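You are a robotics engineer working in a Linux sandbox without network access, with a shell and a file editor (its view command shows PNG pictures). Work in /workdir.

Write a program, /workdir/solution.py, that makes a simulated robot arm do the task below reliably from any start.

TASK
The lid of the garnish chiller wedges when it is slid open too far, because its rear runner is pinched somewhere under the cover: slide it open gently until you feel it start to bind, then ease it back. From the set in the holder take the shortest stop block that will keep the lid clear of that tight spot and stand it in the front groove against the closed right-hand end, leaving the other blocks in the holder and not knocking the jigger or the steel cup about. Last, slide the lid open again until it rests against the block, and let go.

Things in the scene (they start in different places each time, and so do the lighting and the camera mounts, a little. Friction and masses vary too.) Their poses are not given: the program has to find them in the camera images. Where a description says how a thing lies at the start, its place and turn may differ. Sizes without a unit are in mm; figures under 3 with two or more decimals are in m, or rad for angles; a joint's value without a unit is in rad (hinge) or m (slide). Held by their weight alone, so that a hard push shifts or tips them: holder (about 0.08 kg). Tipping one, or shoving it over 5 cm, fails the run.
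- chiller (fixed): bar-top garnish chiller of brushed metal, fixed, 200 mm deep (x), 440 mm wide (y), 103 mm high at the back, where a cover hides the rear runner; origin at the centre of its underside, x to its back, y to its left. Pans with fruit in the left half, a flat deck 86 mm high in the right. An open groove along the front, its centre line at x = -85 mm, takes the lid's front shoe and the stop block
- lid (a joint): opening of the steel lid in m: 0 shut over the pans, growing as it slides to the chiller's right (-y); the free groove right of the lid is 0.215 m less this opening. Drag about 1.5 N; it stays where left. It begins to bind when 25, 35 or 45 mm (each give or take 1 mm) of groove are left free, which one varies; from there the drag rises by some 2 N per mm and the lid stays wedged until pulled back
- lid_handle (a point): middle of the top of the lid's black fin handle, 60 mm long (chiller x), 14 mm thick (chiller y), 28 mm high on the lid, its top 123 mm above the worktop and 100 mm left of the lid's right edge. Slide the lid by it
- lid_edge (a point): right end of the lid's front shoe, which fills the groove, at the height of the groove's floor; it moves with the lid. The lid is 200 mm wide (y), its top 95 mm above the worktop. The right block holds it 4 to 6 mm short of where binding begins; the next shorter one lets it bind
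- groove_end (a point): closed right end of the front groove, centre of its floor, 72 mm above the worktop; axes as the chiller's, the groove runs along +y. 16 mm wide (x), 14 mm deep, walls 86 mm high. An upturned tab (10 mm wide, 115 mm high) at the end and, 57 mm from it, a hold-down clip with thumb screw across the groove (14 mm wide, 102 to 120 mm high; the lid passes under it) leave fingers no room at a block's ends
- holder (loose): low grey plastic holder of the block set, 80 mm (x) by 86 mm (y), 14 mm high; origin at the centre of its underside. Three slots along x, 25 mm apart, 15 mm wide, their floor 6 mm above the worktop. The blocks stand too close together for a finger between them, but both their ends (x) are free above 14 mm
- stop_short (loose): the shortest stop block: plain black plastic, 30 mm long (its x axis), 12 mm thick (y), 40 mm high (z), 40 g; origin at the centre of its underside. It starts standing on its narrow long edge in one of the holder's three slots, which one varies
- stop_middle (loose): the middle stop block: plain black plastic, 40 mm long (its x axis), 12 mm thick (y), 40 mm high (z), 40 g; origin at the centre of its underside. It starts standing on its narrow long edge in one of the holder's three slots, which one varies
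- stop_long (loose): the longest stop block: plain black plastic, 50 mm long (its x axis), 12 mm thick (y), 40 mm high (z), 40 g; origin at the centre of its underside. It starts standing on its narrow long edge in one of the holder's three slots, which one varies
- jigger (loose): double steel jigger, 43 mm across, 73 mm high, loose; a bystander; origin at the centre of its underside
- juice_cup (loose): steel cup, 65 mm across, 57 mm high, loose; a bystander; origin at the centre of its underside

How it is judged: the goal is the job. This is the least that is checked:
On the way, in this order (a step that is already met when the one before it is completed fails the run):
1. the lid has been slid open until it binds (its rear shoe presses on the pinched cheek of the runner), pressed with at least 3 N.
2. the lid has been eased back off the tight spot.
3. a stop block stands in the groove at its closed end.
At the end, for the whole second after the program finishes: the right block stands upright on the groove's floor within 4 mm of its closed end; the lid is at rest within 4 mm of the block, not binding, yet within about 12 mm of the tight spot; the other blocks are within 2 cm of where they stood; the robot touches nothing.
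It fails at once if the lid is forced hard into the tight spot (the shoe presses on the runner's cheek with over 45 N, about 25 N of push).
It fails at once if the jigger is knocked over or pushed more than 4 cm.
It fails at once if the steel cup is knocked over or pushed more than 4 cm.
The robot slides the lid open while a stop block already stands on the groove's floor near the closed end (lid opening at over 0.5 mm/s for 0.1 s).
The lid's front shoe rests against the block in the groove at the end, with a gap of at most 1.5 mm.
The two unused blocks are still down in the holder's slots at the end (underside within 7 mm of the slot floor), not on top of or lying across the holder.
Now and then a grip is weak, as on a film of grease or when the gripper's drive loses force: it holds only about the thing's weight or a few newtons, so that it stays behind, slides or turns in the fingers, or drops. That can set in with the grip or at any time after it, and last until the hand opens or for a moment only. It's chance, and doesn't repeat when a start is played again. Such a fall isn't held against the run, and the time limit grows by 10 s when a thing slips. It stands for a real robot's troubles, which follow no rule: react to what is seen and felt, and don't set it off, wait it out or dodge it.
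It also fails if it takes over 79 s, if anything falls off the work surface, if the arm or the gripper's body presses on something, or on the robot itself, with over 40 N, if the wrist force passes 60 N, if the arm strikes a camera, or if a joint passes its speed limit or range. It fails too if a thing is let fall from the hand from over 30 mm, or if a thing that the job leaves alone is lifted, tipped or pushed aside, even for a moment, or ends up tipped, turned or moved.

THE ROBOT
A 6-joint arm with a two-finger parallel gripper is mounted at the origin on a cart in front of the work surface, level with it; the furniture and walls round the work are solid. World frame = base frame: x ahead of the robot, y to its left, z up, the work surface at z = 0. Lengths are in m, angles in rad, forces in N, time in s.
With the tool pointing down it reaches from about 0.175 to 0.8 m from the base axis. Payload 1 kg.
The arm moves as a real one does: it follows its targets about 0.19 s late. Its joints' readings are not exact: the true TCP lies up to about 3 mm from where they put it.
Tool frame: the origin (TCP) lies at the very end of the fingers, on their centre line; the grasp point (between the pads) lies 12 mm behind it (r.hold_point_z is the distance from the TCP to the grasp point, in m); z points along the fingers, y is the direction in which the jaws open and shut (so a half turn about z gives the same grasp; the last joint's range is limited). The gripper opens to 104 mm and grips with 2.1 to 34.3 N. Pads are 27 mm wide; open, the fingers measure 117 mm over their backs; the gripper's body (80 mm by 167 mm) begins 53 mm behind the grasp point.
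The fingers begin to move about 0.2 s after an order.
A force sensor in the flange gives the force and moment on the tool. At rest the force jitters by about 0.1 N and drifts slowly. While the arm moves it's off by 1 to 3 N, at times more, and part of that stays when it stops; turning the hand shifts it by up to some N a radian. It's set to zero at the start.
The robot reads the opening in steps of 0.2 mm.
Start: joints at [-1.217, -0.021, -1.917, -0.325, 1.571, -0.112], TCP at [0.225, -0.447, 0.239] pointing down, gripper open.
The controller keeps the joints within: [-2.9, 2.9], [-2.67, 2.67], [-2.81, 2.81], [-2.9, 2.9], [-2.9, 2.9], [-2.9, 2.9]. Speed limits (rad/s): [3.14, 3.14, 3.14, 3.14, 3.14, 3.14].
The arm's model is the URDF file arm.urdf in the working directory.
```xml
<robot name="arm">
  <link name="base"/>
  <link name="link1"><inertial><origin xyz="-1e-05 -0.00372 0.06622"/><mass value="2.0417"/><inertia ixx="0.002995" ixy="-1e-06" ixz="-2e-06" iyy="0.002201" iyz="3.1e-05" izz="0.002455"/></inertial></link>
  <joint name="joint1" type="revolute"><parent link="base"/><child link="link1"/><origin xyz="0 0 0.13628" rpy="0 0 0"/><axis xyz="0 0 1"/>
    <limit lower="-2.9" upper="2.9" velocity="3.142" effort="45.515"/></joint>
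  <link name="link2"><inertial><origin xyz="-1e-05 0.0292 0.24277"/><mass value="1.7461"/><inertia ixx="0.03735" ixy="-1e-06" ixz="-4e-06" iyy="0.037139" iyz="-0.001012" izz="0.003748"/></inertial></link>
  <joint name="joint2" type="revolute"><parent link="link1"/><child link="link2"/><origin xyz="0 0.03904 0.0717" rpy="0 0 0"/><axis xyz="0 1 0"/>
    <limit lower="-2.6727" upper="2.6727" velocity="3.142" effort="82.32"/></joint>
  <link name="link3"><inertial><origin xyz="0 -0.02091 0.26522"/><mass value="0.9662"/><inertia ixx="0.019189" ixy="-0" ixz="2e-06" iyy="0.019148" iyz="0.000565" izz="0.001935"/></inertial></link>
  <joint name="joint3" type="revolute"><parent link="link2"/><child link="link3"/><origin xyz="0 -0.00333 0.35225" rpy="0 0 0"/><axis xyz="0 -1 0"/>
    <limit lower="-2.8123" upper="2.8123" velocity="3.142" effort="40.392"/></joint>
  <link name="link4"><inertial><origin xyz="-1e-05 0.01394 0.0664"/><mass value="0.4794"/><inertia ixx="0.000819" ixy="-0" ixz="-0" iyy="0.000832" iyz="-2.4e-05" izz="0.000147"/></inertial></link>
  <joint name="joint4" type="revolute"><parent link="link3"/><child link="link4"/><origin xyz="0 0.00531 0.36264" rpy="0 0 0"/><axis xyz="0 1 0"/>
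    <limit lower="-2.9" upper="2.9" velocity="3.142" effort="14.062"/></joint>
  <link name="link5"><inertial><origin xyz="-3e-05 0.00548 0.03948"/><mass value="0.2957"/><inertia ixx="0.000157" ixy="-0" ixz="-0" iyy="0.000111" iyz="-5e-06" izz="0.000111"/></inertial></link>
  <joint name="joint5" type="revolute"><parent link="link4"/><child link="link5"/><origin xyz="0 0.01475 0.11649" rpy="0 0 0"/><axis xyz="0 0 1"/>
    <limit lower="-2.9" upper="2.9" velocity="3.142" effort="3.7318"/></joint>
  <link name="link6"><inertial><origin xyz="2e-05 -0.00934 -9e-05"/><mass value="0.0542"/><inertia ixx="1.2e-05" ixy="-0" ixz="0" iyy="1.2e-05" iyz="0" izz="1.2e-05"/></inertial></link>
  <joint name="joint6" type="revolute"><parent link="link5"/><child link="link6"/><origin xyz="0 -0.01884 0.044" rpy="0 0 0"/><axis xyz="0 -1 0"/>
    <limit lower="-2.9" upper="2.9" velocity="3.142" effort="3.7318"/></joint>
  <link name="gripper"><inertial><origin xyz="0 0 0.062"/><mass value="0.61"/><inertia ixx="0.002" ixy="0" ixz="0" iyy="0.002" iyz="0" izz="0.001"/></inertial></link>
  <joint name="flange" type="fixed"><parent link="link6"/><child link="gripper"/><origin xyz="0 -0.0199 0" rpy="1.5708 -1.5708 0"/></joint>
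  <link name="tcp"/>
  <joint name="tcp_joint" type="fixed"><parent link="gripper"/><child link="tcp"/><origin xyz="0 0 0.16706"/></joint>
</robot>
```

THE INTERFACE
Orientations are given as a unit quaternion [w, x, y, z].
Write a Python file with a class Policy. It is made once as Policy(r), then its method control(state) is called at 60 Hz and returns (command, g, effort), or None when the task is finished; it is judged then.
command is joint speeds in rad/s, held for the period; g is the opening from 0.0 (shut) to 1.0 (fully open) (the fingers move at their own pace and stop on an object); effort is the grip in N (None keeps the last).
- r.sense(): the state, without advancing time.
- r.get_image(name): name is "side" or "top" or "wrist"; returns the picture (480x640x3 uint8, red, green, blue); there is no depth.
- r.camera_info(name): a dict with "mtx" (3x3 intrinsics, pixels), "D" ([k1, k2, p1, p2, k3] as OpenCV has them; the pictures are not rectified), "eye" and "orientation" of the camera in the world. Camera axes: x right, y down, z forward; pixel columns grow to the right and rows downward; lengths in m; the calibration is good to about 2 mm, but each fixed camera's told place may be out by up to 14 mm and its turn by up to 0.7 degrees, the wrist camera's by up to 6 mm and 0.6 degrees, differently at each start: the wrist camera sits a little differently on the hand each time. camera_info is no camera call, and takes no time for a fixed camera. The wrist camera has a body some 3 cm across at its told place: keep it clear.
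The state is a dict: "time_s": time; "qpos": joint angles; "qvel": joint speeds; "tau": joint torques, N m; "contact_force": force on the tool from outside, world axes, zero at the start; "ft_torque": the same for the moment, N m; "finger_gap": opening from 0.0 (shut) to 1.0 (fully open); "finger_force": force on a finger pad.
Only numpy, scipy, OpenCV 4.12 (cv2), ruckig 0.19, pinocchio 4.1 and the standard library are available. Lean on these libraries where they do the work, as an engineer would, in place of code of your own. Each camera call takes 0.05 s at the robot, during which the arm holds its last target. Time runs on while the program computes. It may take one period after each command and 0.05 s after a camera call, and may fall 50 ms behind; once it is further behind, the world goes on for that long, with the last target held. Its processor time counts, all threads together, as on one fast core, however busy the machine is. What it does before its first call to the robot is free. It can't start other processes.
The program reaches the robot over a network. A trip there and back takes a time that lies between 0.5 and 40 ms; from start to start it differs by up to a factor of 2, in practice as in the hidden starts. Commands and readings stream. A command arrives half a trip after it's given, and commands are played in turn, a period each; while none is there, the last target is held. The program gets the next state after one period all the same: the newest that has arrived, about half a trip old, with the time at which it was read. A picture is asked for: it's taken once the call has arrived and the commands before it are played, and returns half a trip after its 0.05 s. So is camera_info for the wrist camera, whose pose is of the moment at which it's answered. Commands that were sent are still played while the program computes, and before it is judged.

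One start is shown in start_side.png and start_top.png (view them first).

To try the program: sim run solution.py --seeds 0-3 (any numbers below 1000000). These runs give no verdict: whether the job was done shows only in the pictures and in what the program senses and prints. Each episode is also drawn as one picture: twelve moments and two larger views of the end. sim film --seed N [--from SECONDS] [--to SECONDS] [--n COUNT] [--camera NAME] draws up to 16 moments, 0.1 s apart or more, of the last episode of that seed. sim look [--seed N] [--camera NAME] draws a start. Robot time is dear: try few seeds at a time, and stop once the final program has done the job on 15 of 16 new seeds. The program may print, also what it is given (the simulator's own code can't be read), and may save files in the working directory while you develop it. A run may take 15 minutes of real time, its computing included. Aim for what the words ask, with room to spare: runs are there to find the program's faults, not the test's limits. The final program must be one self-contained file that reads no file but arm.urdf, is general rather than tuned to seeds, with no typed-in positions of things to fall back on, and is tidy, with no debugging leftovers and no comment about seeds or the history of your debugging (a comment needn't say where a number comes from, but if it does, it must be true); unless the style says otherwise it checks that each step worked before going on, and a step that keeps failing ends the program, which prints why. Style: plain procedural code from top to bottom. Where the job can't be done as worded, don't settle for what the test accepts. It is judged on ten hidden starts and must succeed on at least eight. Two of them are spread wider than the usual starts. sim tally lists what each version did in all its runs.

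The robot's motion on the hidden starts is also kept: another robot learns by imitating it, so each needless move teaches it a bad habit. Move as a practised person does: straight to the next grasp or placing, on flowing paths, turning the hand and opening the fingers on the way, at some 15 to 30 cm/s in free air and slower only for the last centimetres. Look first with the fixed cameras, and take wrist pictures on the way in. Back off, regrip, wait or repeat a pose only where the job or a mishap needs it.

View /workdir/start_side.png

View /workdir/start_top.png

```bash
cd /workdir; ls -la; cat arm.urdf | head -50; sim --help; nproc; python3 -V
```

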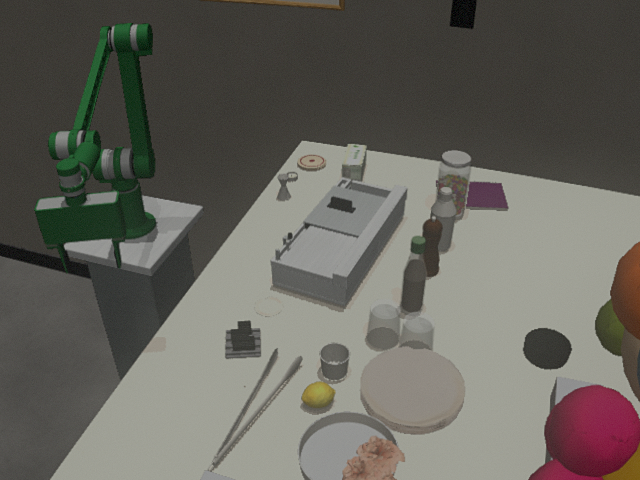

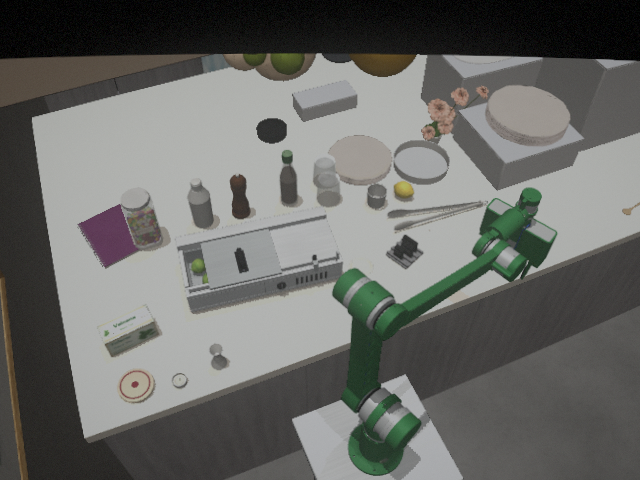

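```text
total 900
drwxr-xr-x  3 agent agent   4096 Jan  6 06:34 .
drwxr-xr-x 23 root  root    4096 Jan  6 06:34 ..
-rw-r--r--  1 agent agent   3043 Jan  1  1970 arm.urdf
drwxr-xr-x  2 agent agent   4096 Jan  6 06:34 pics
-rw-r--r--  1 agent agent 459106 Jan  1  1970 start_side.png
-rw-r--r--  1 agent agent 441625 Jan  1  1970 start_top.png
<robot name="arm">
  <link name="base"/>
  <link name="link1"><inertial><origin xyz="-1e-05 -0.00372 0.06622"/><mass value="2.0417"/><inertia ixx="0.002995" ixy="-1e-06" ixz="-2e-06" iyy="0.002201" iyz="3.1e-05" izz="0.002455"/></inertial></link>
  <joint name="joint1" type="revolute"><parent link="base"/><child link="link1"/><origin xyz="0 0 0.13628" rpy="0 0 0"/><axis xyz="0 0 1"/>
    <limit lower="-2.9" upper="2.9" velocity="3.142" effort="45.515"/></joint>
  <link name="link2"><inertial><origin xyz="-1e-05 0.0292 0.24277"/><mass value="1.7461"/><inertia ixx="0.03735" ixy="-1e-06" ixz="-4e-06" iyy="0.037139" iyz="-0.001012" izz="0.003748"/></inertial></link>
  <joint name="joint2" type="revolute"><parent link="link1"/><child link="link2"/><origin xyz="0 0.03904 0.0717" rpy="0 0 0"/><axis xyz="0 1 0"/>
    <limit lower="-2.6727" upper="2.6727" velocity="3.142" effort="82.32"/></joint>
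  <link name="link3"><inertial><origin xyz="0 -0.02091 0.26522"/><mass value="0.9662"/><inertia ixx="0.019189" ixy="-0" ixz="2e-06" iyy="0.019148" iyz="0.000565" izz="0.001935"/></inertial></link>
  <joint name="joint3" type="revolute"><parent link="link2"/><child link="link3"/><origin xyz="0 -0.00333 0.35225" rpy="0 0 0"/><axis xyz="0 -1 0"/>
    <limit lower="-2.8123" upper="2.8123" velocity="3.142" effort="40.392"/></joint>
  <link name="link4"><inertial><origin xyz="-1e-05 0.01394 0.0664"/><mass value="0.4794"/><inertia ixx="0.000819" ixy="-0" ixz="-0" iyy="0.000832" iyz="-2.4e-05" izz="0.000147"/></inertial></link>
  <joint name="joint4" type="revolute"><parent link="link3"/><child link="link4"/><origin xyz="0 0.00531 0.36264" rpy="0 0 0"/><axis xyz="0 1 0"/>
    <limit lower="-2.9" upper="2.9" velocity="3.142" effort="14.062"/></joint>
  <link name="link5"><inertial><origin xyz="-3e-05 0.00548 0.03948"/><mass value="0.2957"/><inertia ixx="0.000157" ixy="-0" ixz="-0" iyy="0.000111" iyz="-5e-06" izz="0.000111"/></inertial></link>
  <joint name="joint5" type="revolute"><parent link="link4"/><child link="link5"/><origin xyz="0 0.01475 0.11649" rpy="0 0 0"/><axis xyz="0 0 1"/>
    <limit lower="-2.9" upper="2.9" velocity="3.142" effort="3.7318"/></joint>
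  <link name="link6"><inertial><origin xyz="2e-05 -0.00934 -9e-05"/><mass value="0.0542"/><inertia ixx="1.2e-05" ixy="-0" ixz="0" iyy="1.2e-05" iyz="0" izz="1.2e-05"/></inertial></link>
  <joint name="joint6" type="revolute"><parent link="link5"/><child link="link6"/><origin xyz="0 -0.01884 0.044" rpy="0 0 0"/><axis xyz="0 -1 0"/>
    <limit lower="-2.9" upper="2.9" velocity="3.142" effort="3.7318"/></joint>
  <link name="gripper"><inertial><origin xyz="0 0 0.062"/><mass value="0.61"/><inertia ixx="0.002" ixy="0" ixz="0" iyy="0.002" iyz="0" izz="0.001"/></inertial></link>
  <joint name="flange" type="fixed"><parent link="link6"/><child link="gripper"/><origin xyz="0 -0.0199 0" rpy="1.5708 -1.5708 0"/></joint>
  <link name="tcp"/>
  <joint name="tcp_joint" type="fixed"><parent link="gripper"/><child link="tcp"/><origin xyz="0 0 0.16706"/></joint>
</robot>usage: sim [-h] {run,look,film,tally} ...

positional arguments:
  {run,look,film,tally}

options:
  -h, --help            show this help message and exit
4
Python 3.13.15
```

```bash
cd /workdir; for c in run look film tally; do sim $c --help; done; ls pics; sim tally; sim look --seed 1; ls pics
```

```text
usage: sim run [-h] [--seeds SEEDS] [--film] program

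positional arguments:
  program

options:
  -h, --help     show this help message and exit
  --seeds SEEDS
  --film
usage: sim look [-h] [--seed SEED] [--camera CAMERA]

options:
  -h, --help       show this help message and exit
  --seed SEED
  --camera CAMERA
usage: sim film [-h] [--seed SEED] [--from START] [--to STOP] [--n N]
                [--camera CAMERA]

options:
  -h, --help       show this help message and exit
  --seed SEED
  --from START
  --to STOP
  --n N
  --camera CAMERA
usage: sim tally [-h] [program]

positional arguments:
  program

options:
  -h, --help  show this help message and exit
no runs yet
picture: /workdir/pics/look_1.png
look_1.png
```

View /workdir/pics/look_1.png

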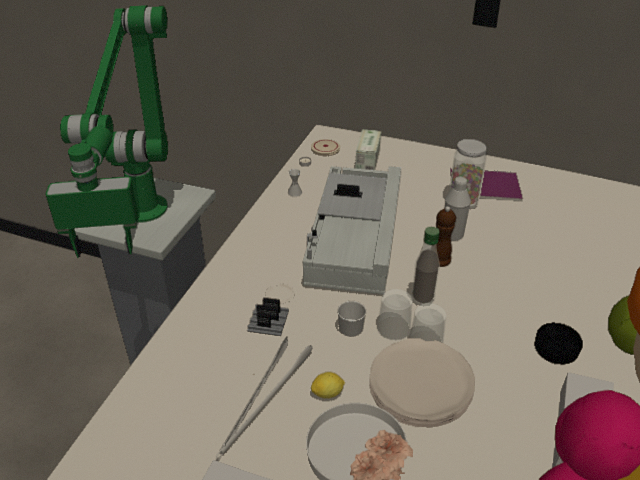

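```bash
cd /workdir; mkdir -p dev/looks; for s in 0 1 2 3 4 5 6 7 8 9 10 11; do for c in top side; do sim look --seed $s --camera $c >/dev/null; f=$(ls -t pics/* | head -1); cp $f dev/looks/${c}_$s.png; done; done; sim look --seed 0 --camera wrist; ls pics
python3 -c "
import cv2,numpy as np
for c in ['top','side']:
    ims=[cv2.imread(f'dev/looks/{c}_{s}.png') for s in range(12)]
    print(ims[0].shape)
    cv2.imwrite(f'dev/{c}_all.png',np.vstack([np.hstack(ims[i*3:i*3+3]) for i in range(4)]))
"
```

```text
picture: /workdir/pics/look_26.png
look_1.png
look_10.png
look_11.png
look_12.png
look_13.png
look_14.png
look_15.png
look_16.png
look_17.png
look_18.png
look_19.png
look_2.png
look_20.png
look_21.png
look_22.png
look_23.png
look_24.png
look_25.png
look_26.png
look_3.png
look_4.png
look_5.png
look_6.png
look_7.png
look_8.png
look_9.png
(480, 640, 3)
(480, 640, 3)
```

View /workdir/dev/top_all.png

View /workdir/dev/side_all.png

View /workdir/pics/look_26.png

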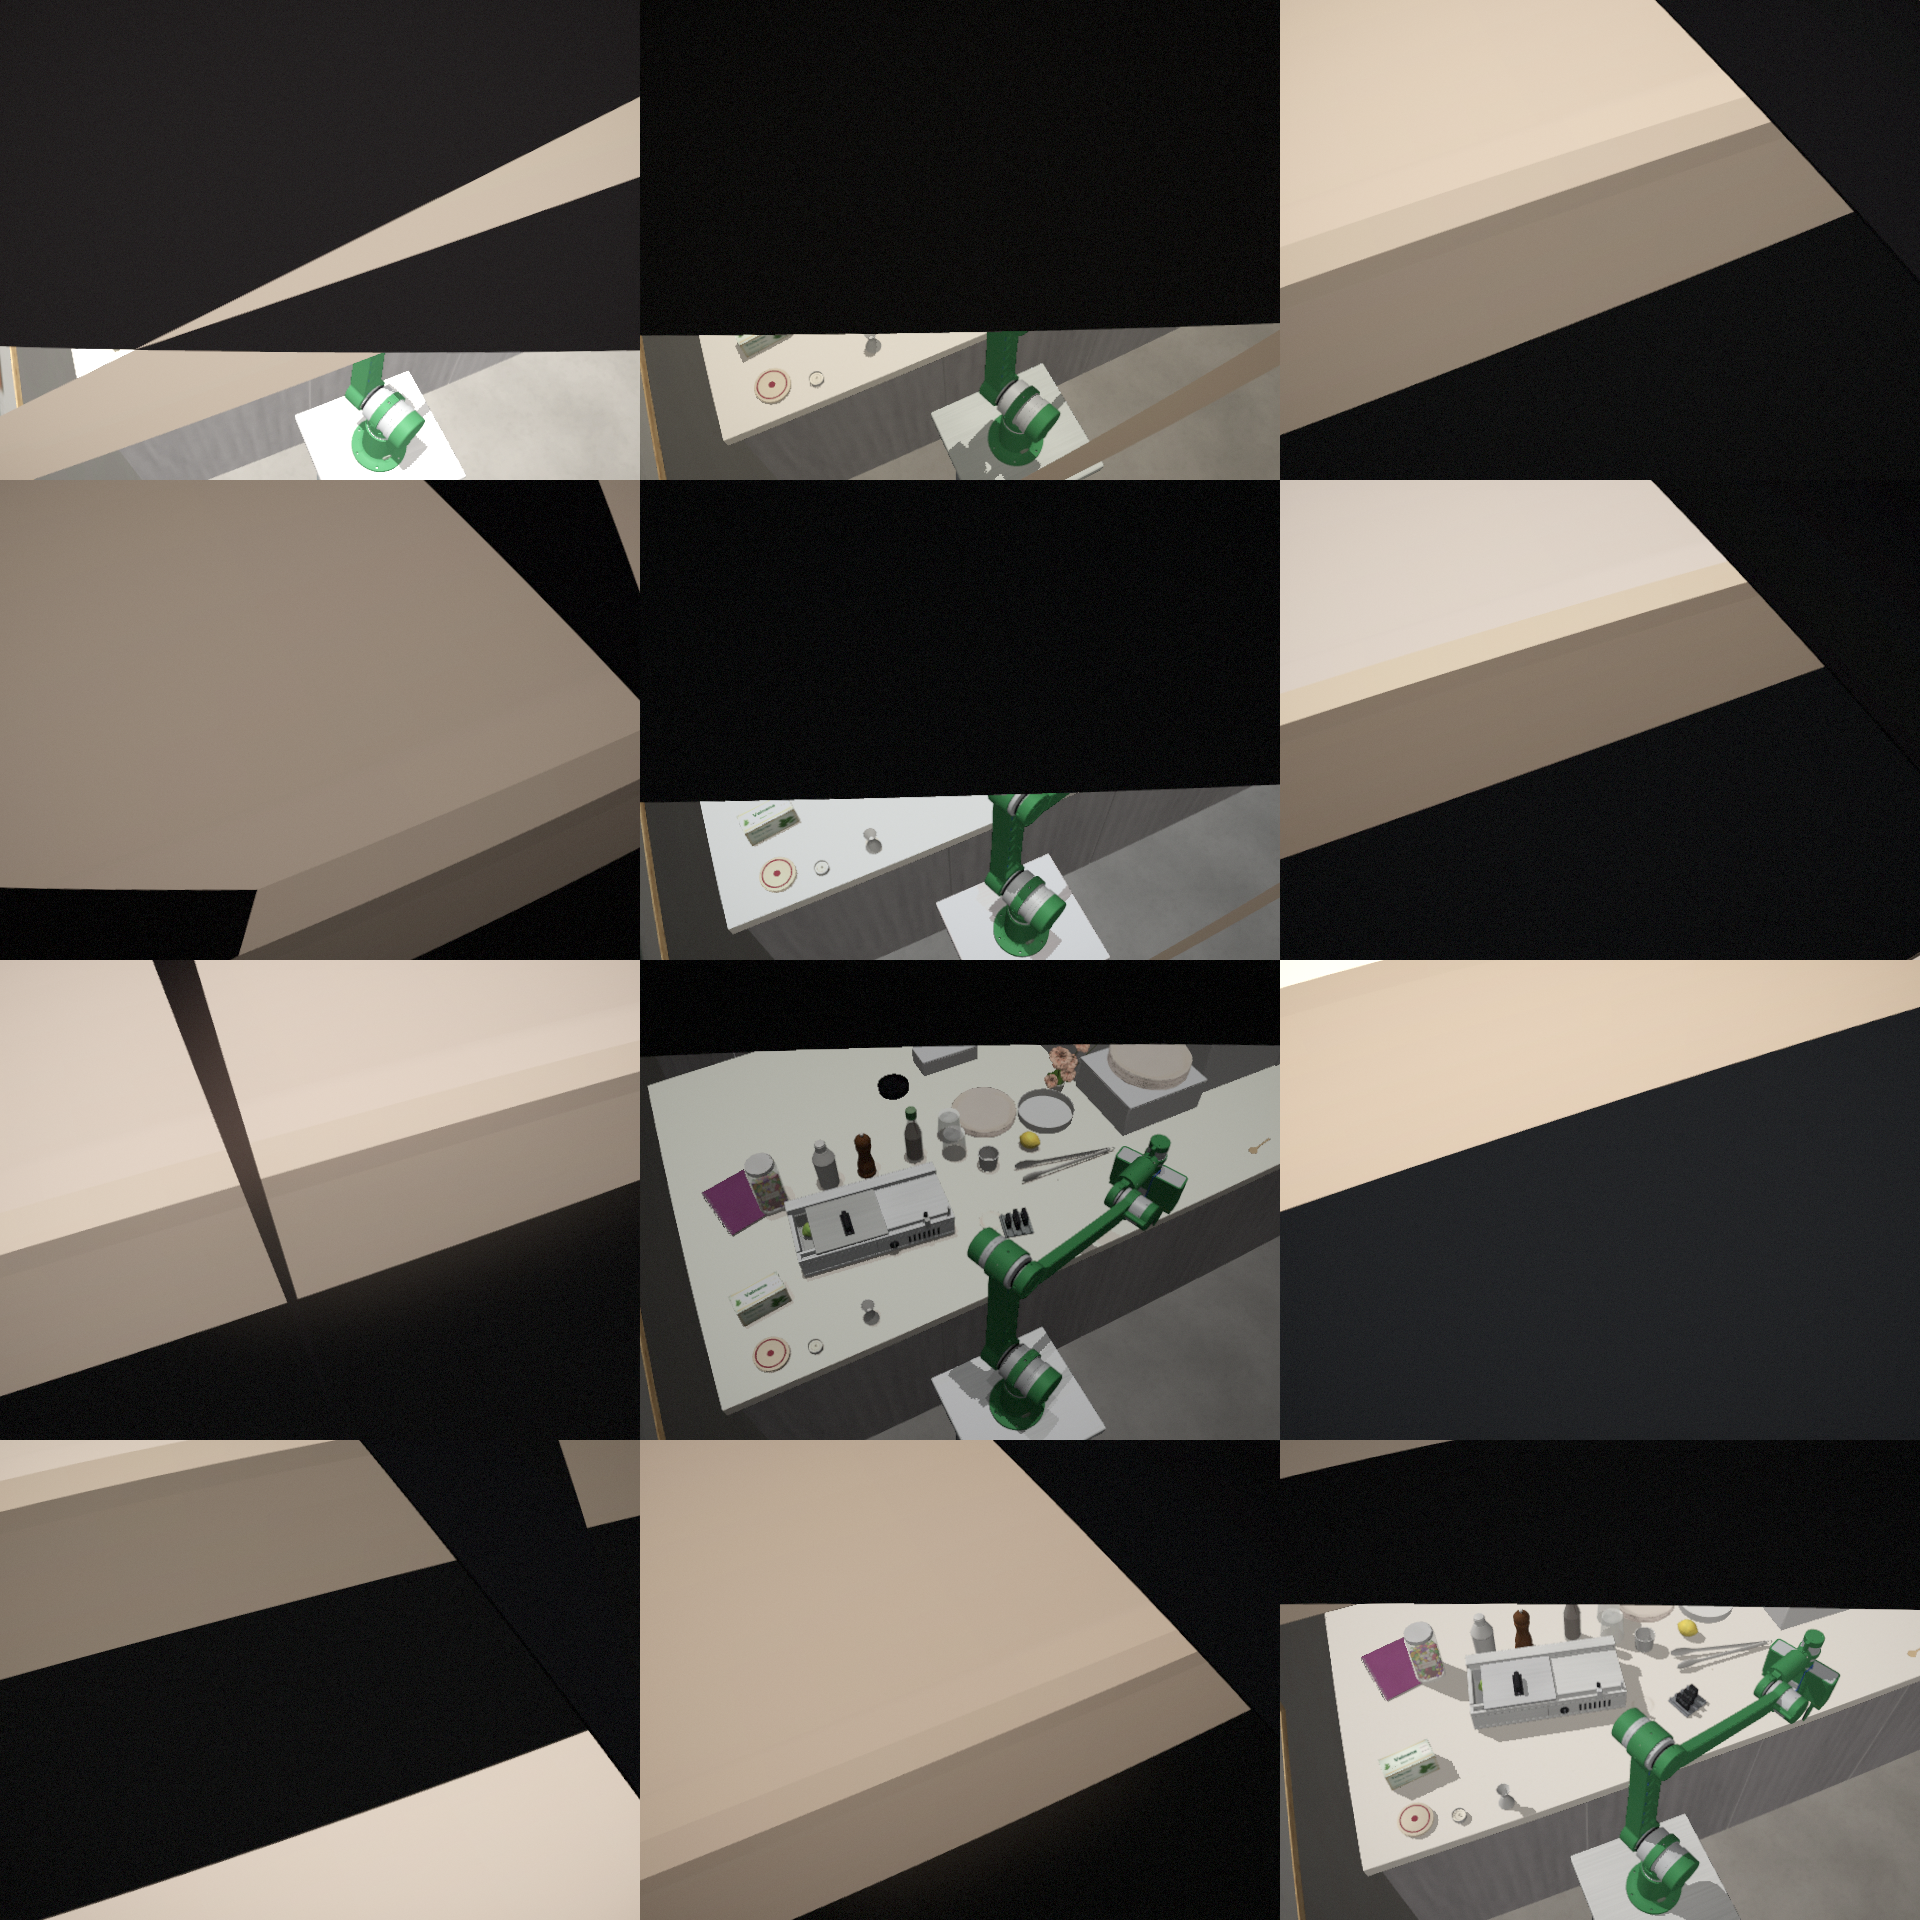

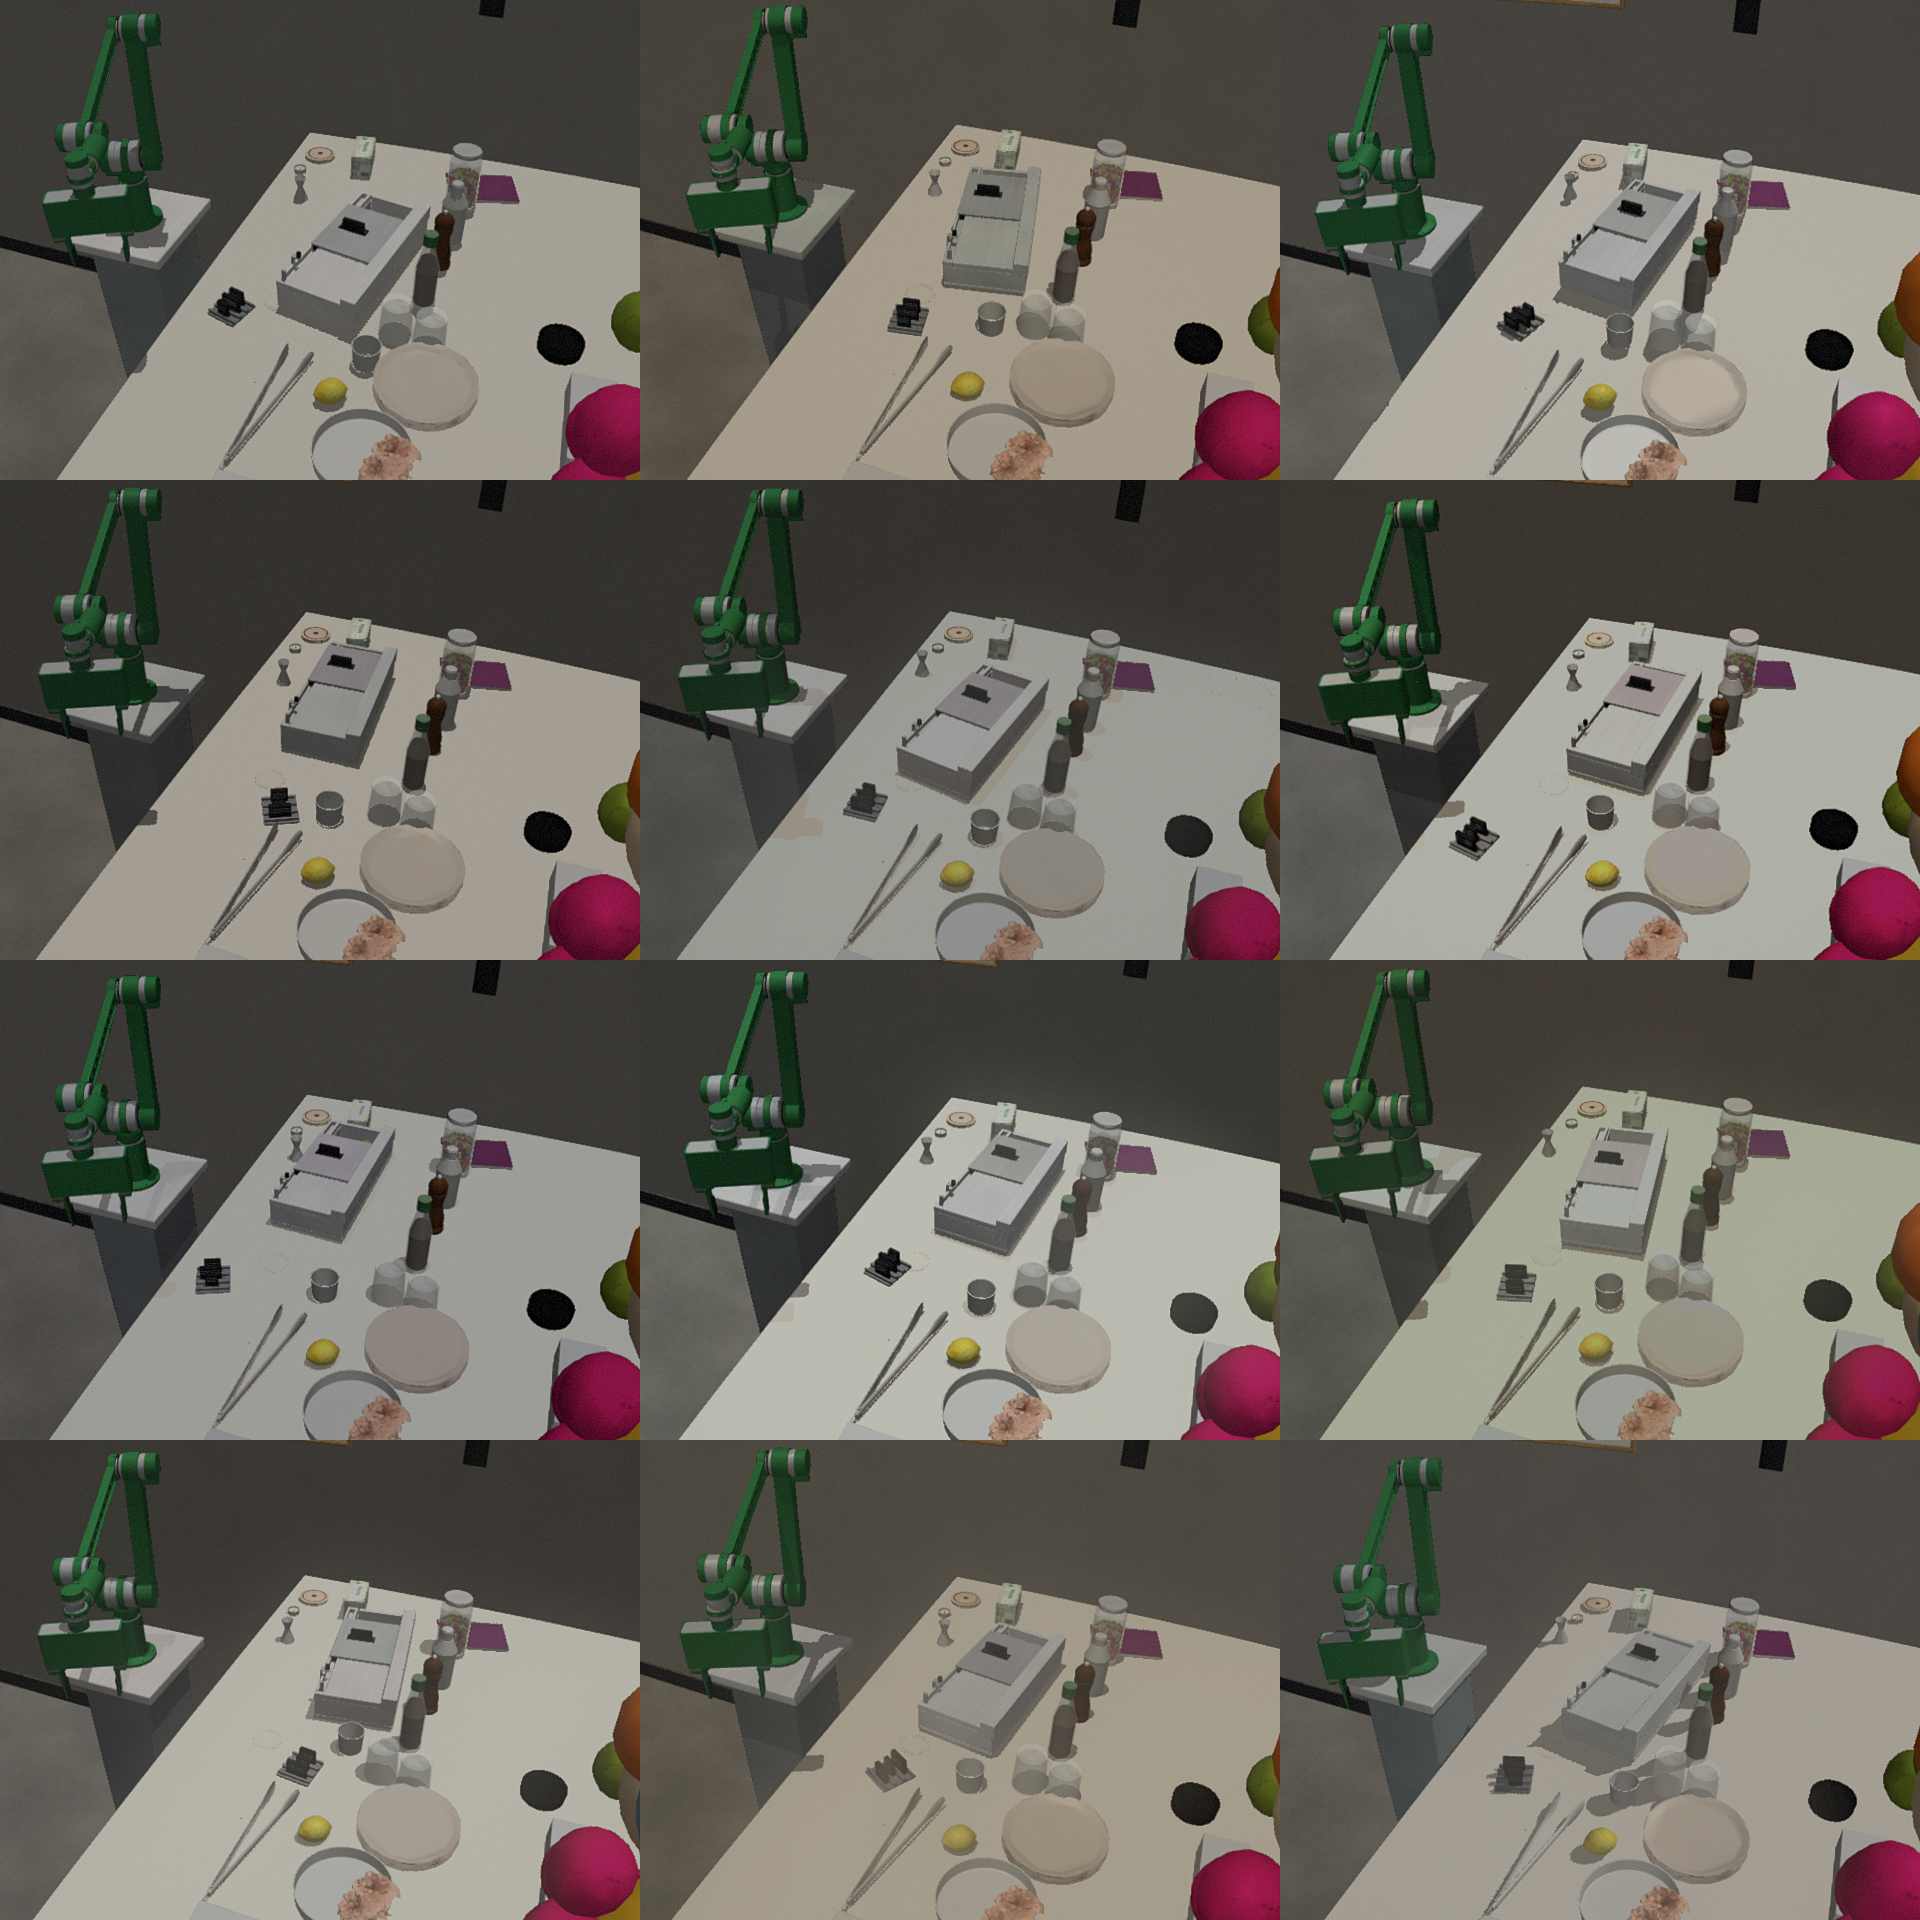

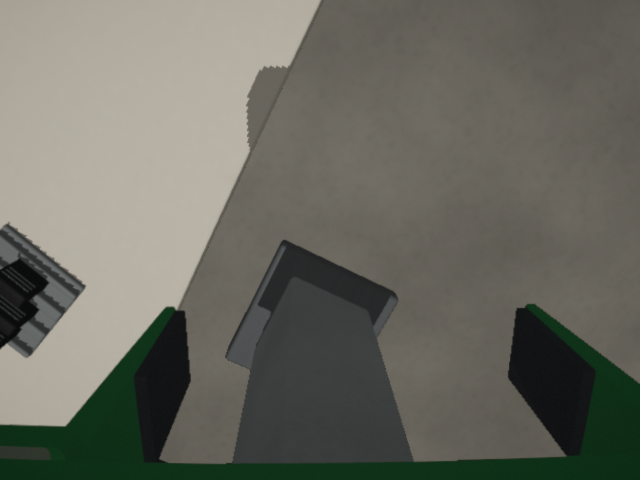

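```bash
cd /workdir; mkdir -p dev/d; cat > dev/probe0.py <<'E'
import numpy as np, pickle, time, os
class Policy:
    def __init__(s,r):
        s.r=r; s.n=0
    def control(s,st):
        r=s.r
        print(st); print([a for a in dir(r) if not a.startswith('_')], r.hold_point_z, os.getcwd())
        d={'st':st}
        for c in ['side','top','wrist']:
            d[c]=(r.get_image(c),r.camera_info(c)); print(c,d[c][1], r.sense()['time_s'])
        pickle.dump(d,open('dev/d/p0_%d.pkl'%(time.time()*1000),'wb'))
        return None
E
sim run dev/probe0.py --seeds 0-1; ls dev/d pics | tail -40; python3 -c "import matplotlib" ; python3 -c "import mujoco"; pip list 2>/dev/null
```

```text
seed 0: ran (1.47 s)
  peaks (forces smoothed over 0.04 s; joint_speed as a share of its limit): {'wrist_N': 0.27, 'joint_speed': 0.0}
  printed:
    {'time_s': 0.0, 'qpos': array([-1.21682201, -0.01917271, -1.92029728, -0.32008408,  1.57237906,
           -0.11186864]), 'qvel': array([ 0.00043046, -0.00154051,  0.00210139, -0.0097822 , -0.00127175,
           -0.00024213]), 'tau': array([ 4.74319071e-03, -8.48006871e+00,  9.10238440e+00, -1.81547912e+00,
           -2.64486223e-03,  2.38837211e-03]), 'contact_force': array([0., 0., 0.]), 'ft_torque': array([-6.89360063e-05, -9.69951632e-04,  5.86733829e-04]), 'finger_force': 0.0, 'finger_gap': 1.0}
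    ['PlanningError', 'camera_info', 'get_image', 'hold_point_z', 'sense'] 0.0115 /workdir
    side {'mtx': array([[652.22603298,   0.        , 309.50402842],
           [  0.        , 652.22603298, 247.90948892],
           [  0.        ,   0.        ,   1.        ]]), 'D': array([-0.21100133,  0.        ,  0.        ,  0.        ,  0.        ]), 'eye': array([ 0.98180338, -1.27516309,  1.03798686]), 'orientation': array([-0.44012848,  0.88206527,  0.14510762, -0.08480306])} 0.0583
    top {'mtx': array([[604.10107021,   0.        , 317.25192921],
           [  0.        , 604.10107021, 238.03528093],
           [  0.        ,   0.        ,   1.        ]]), 'D': array([-0.11141779,  0.        ,  0.        ,  0.        ,  0.        ]), 'eye': array([-0.39873181,  0.33492407,  1.43651407]), 'orientation': array([ 0.17982302, -0.52216855,  0.78689136, -0.27532829])} 0.1083
    wrist {'mtx': array([[501.66119484,   0.        , 307.14558306],
           [  0.        , 501.66119484, 243.2629033 ],
           [  0.        ,   0.        ,   1.        ]]), 'D': array([-0.07820396,  0.        ,  0.        ,  0.        ,  0.        ]), 'eye': array([ 0.2673416 , -0.50296396,  0.38165146]), 'orientation': array([-0.0297319 , -0.22898328,  0.96391213,  0.13249932])} 0.1667
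seed 1: ran (1.47 s)
  peaks (forces smoothed over 0.04 s; joint_speed as a share of its limit): {'wrist_N': 0.27, 'joint_speed': 0.0}
  printed:
    {'time_s': 0.0, 'qpos': array([-1.21681202, -0.01916356, -1.9203112 , -0.32009402,  1.57238189,
           -0.11184223]), 'qvel': array([-0.00020306, -0.00109392,  0.00223651, -0.00943904,  0.00049115,
            0.00055723]), 'tau': array([ 6.01683008e-03, -8.48777040e+00,  9.10529129e+00, -1.81460689e+00,
            3.84532052e-03,  5.50844022e-03]), 'contact_force': array([0., 0., 0.]), 'ft_torque': array([0.01124229, 0.00749443, 0.00423622]), 'finger_force': 0.0, 'finger_gap': 1.0}
    ['PlanningError', 'camera_info', 'get_image', 'hold_point_z', 'sense'] 0.0115 /workdir
    side {'mtx': array([[652.22603298,   0.        , 309.50402842],
           [  0.        , 652.22603298, 247.90948892],
           [  0.        ,   0.        ,   1.        ]]), 'D': array([-0.21100133,  0.        ,  0.        ,  0.        ,  0.        ]), 'eye': array([ 0.99960887, -1.27100309,  1.06215083]), 'orientation': array([-0.42723625,  0.88678229,  0.15595521, -0.08224554])} 0.0583
    top {'mtx': array([[604.10107021,   0.        , 317.25192921],
           [  0.        , 604.10107021, 238.03528093],
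           [  0.        ,   0.        ,   1.        ]]), 'D': array([-0.11141779,  0.        ,  0.        ,  0.        ,  0.        ]), 'eye': array([-0.40884979,  0.32725335,  1.42567836]), 'orientation': array([ 0.18057071, -0.50744391,  0.79937831, -0.26625029])} 0.1167
    wrist {'mtx': array([[501.66119484,   0.        , 307.14558306],
           [  0.        , 501.66119484, 243.2629033 ],
           [  0.        ,   0.        ,   1.        ]]), 'D': array([-0.07820396,  0.        ,  0.        ,  0.        ,  0.        ]), 'eye': array([ 0.2673429 , -0.50296994,  0.3816895 ]), 'orientation': array([-0.02972724, -0.22898428,  0.96391828,  0.13245395])} 0.175
2 run
dev/d:
p0_1799217386086.pkl
p0_1799217386469.pkl

pics:
look_1.png
look_10.png
look_11.png
look_12.png
look_13.png
look_14.png
look_15.png
look_16.png
look_17.png
look_18.png
look_19.png
look_2.png
look_20.png
look_21.png
look_22.png
look_23.png
look_24.png
look_25.png
look_26.png
look_3.png
look_4.png
look_5.png
look_6.png
look_7.png
look_8.png
look_9.png
Traceback (most recent call last):
  File "<string>", line 1, in <module>
    import matplotlib
ModuleNotFoundError: No module named 'matplotlib'
```

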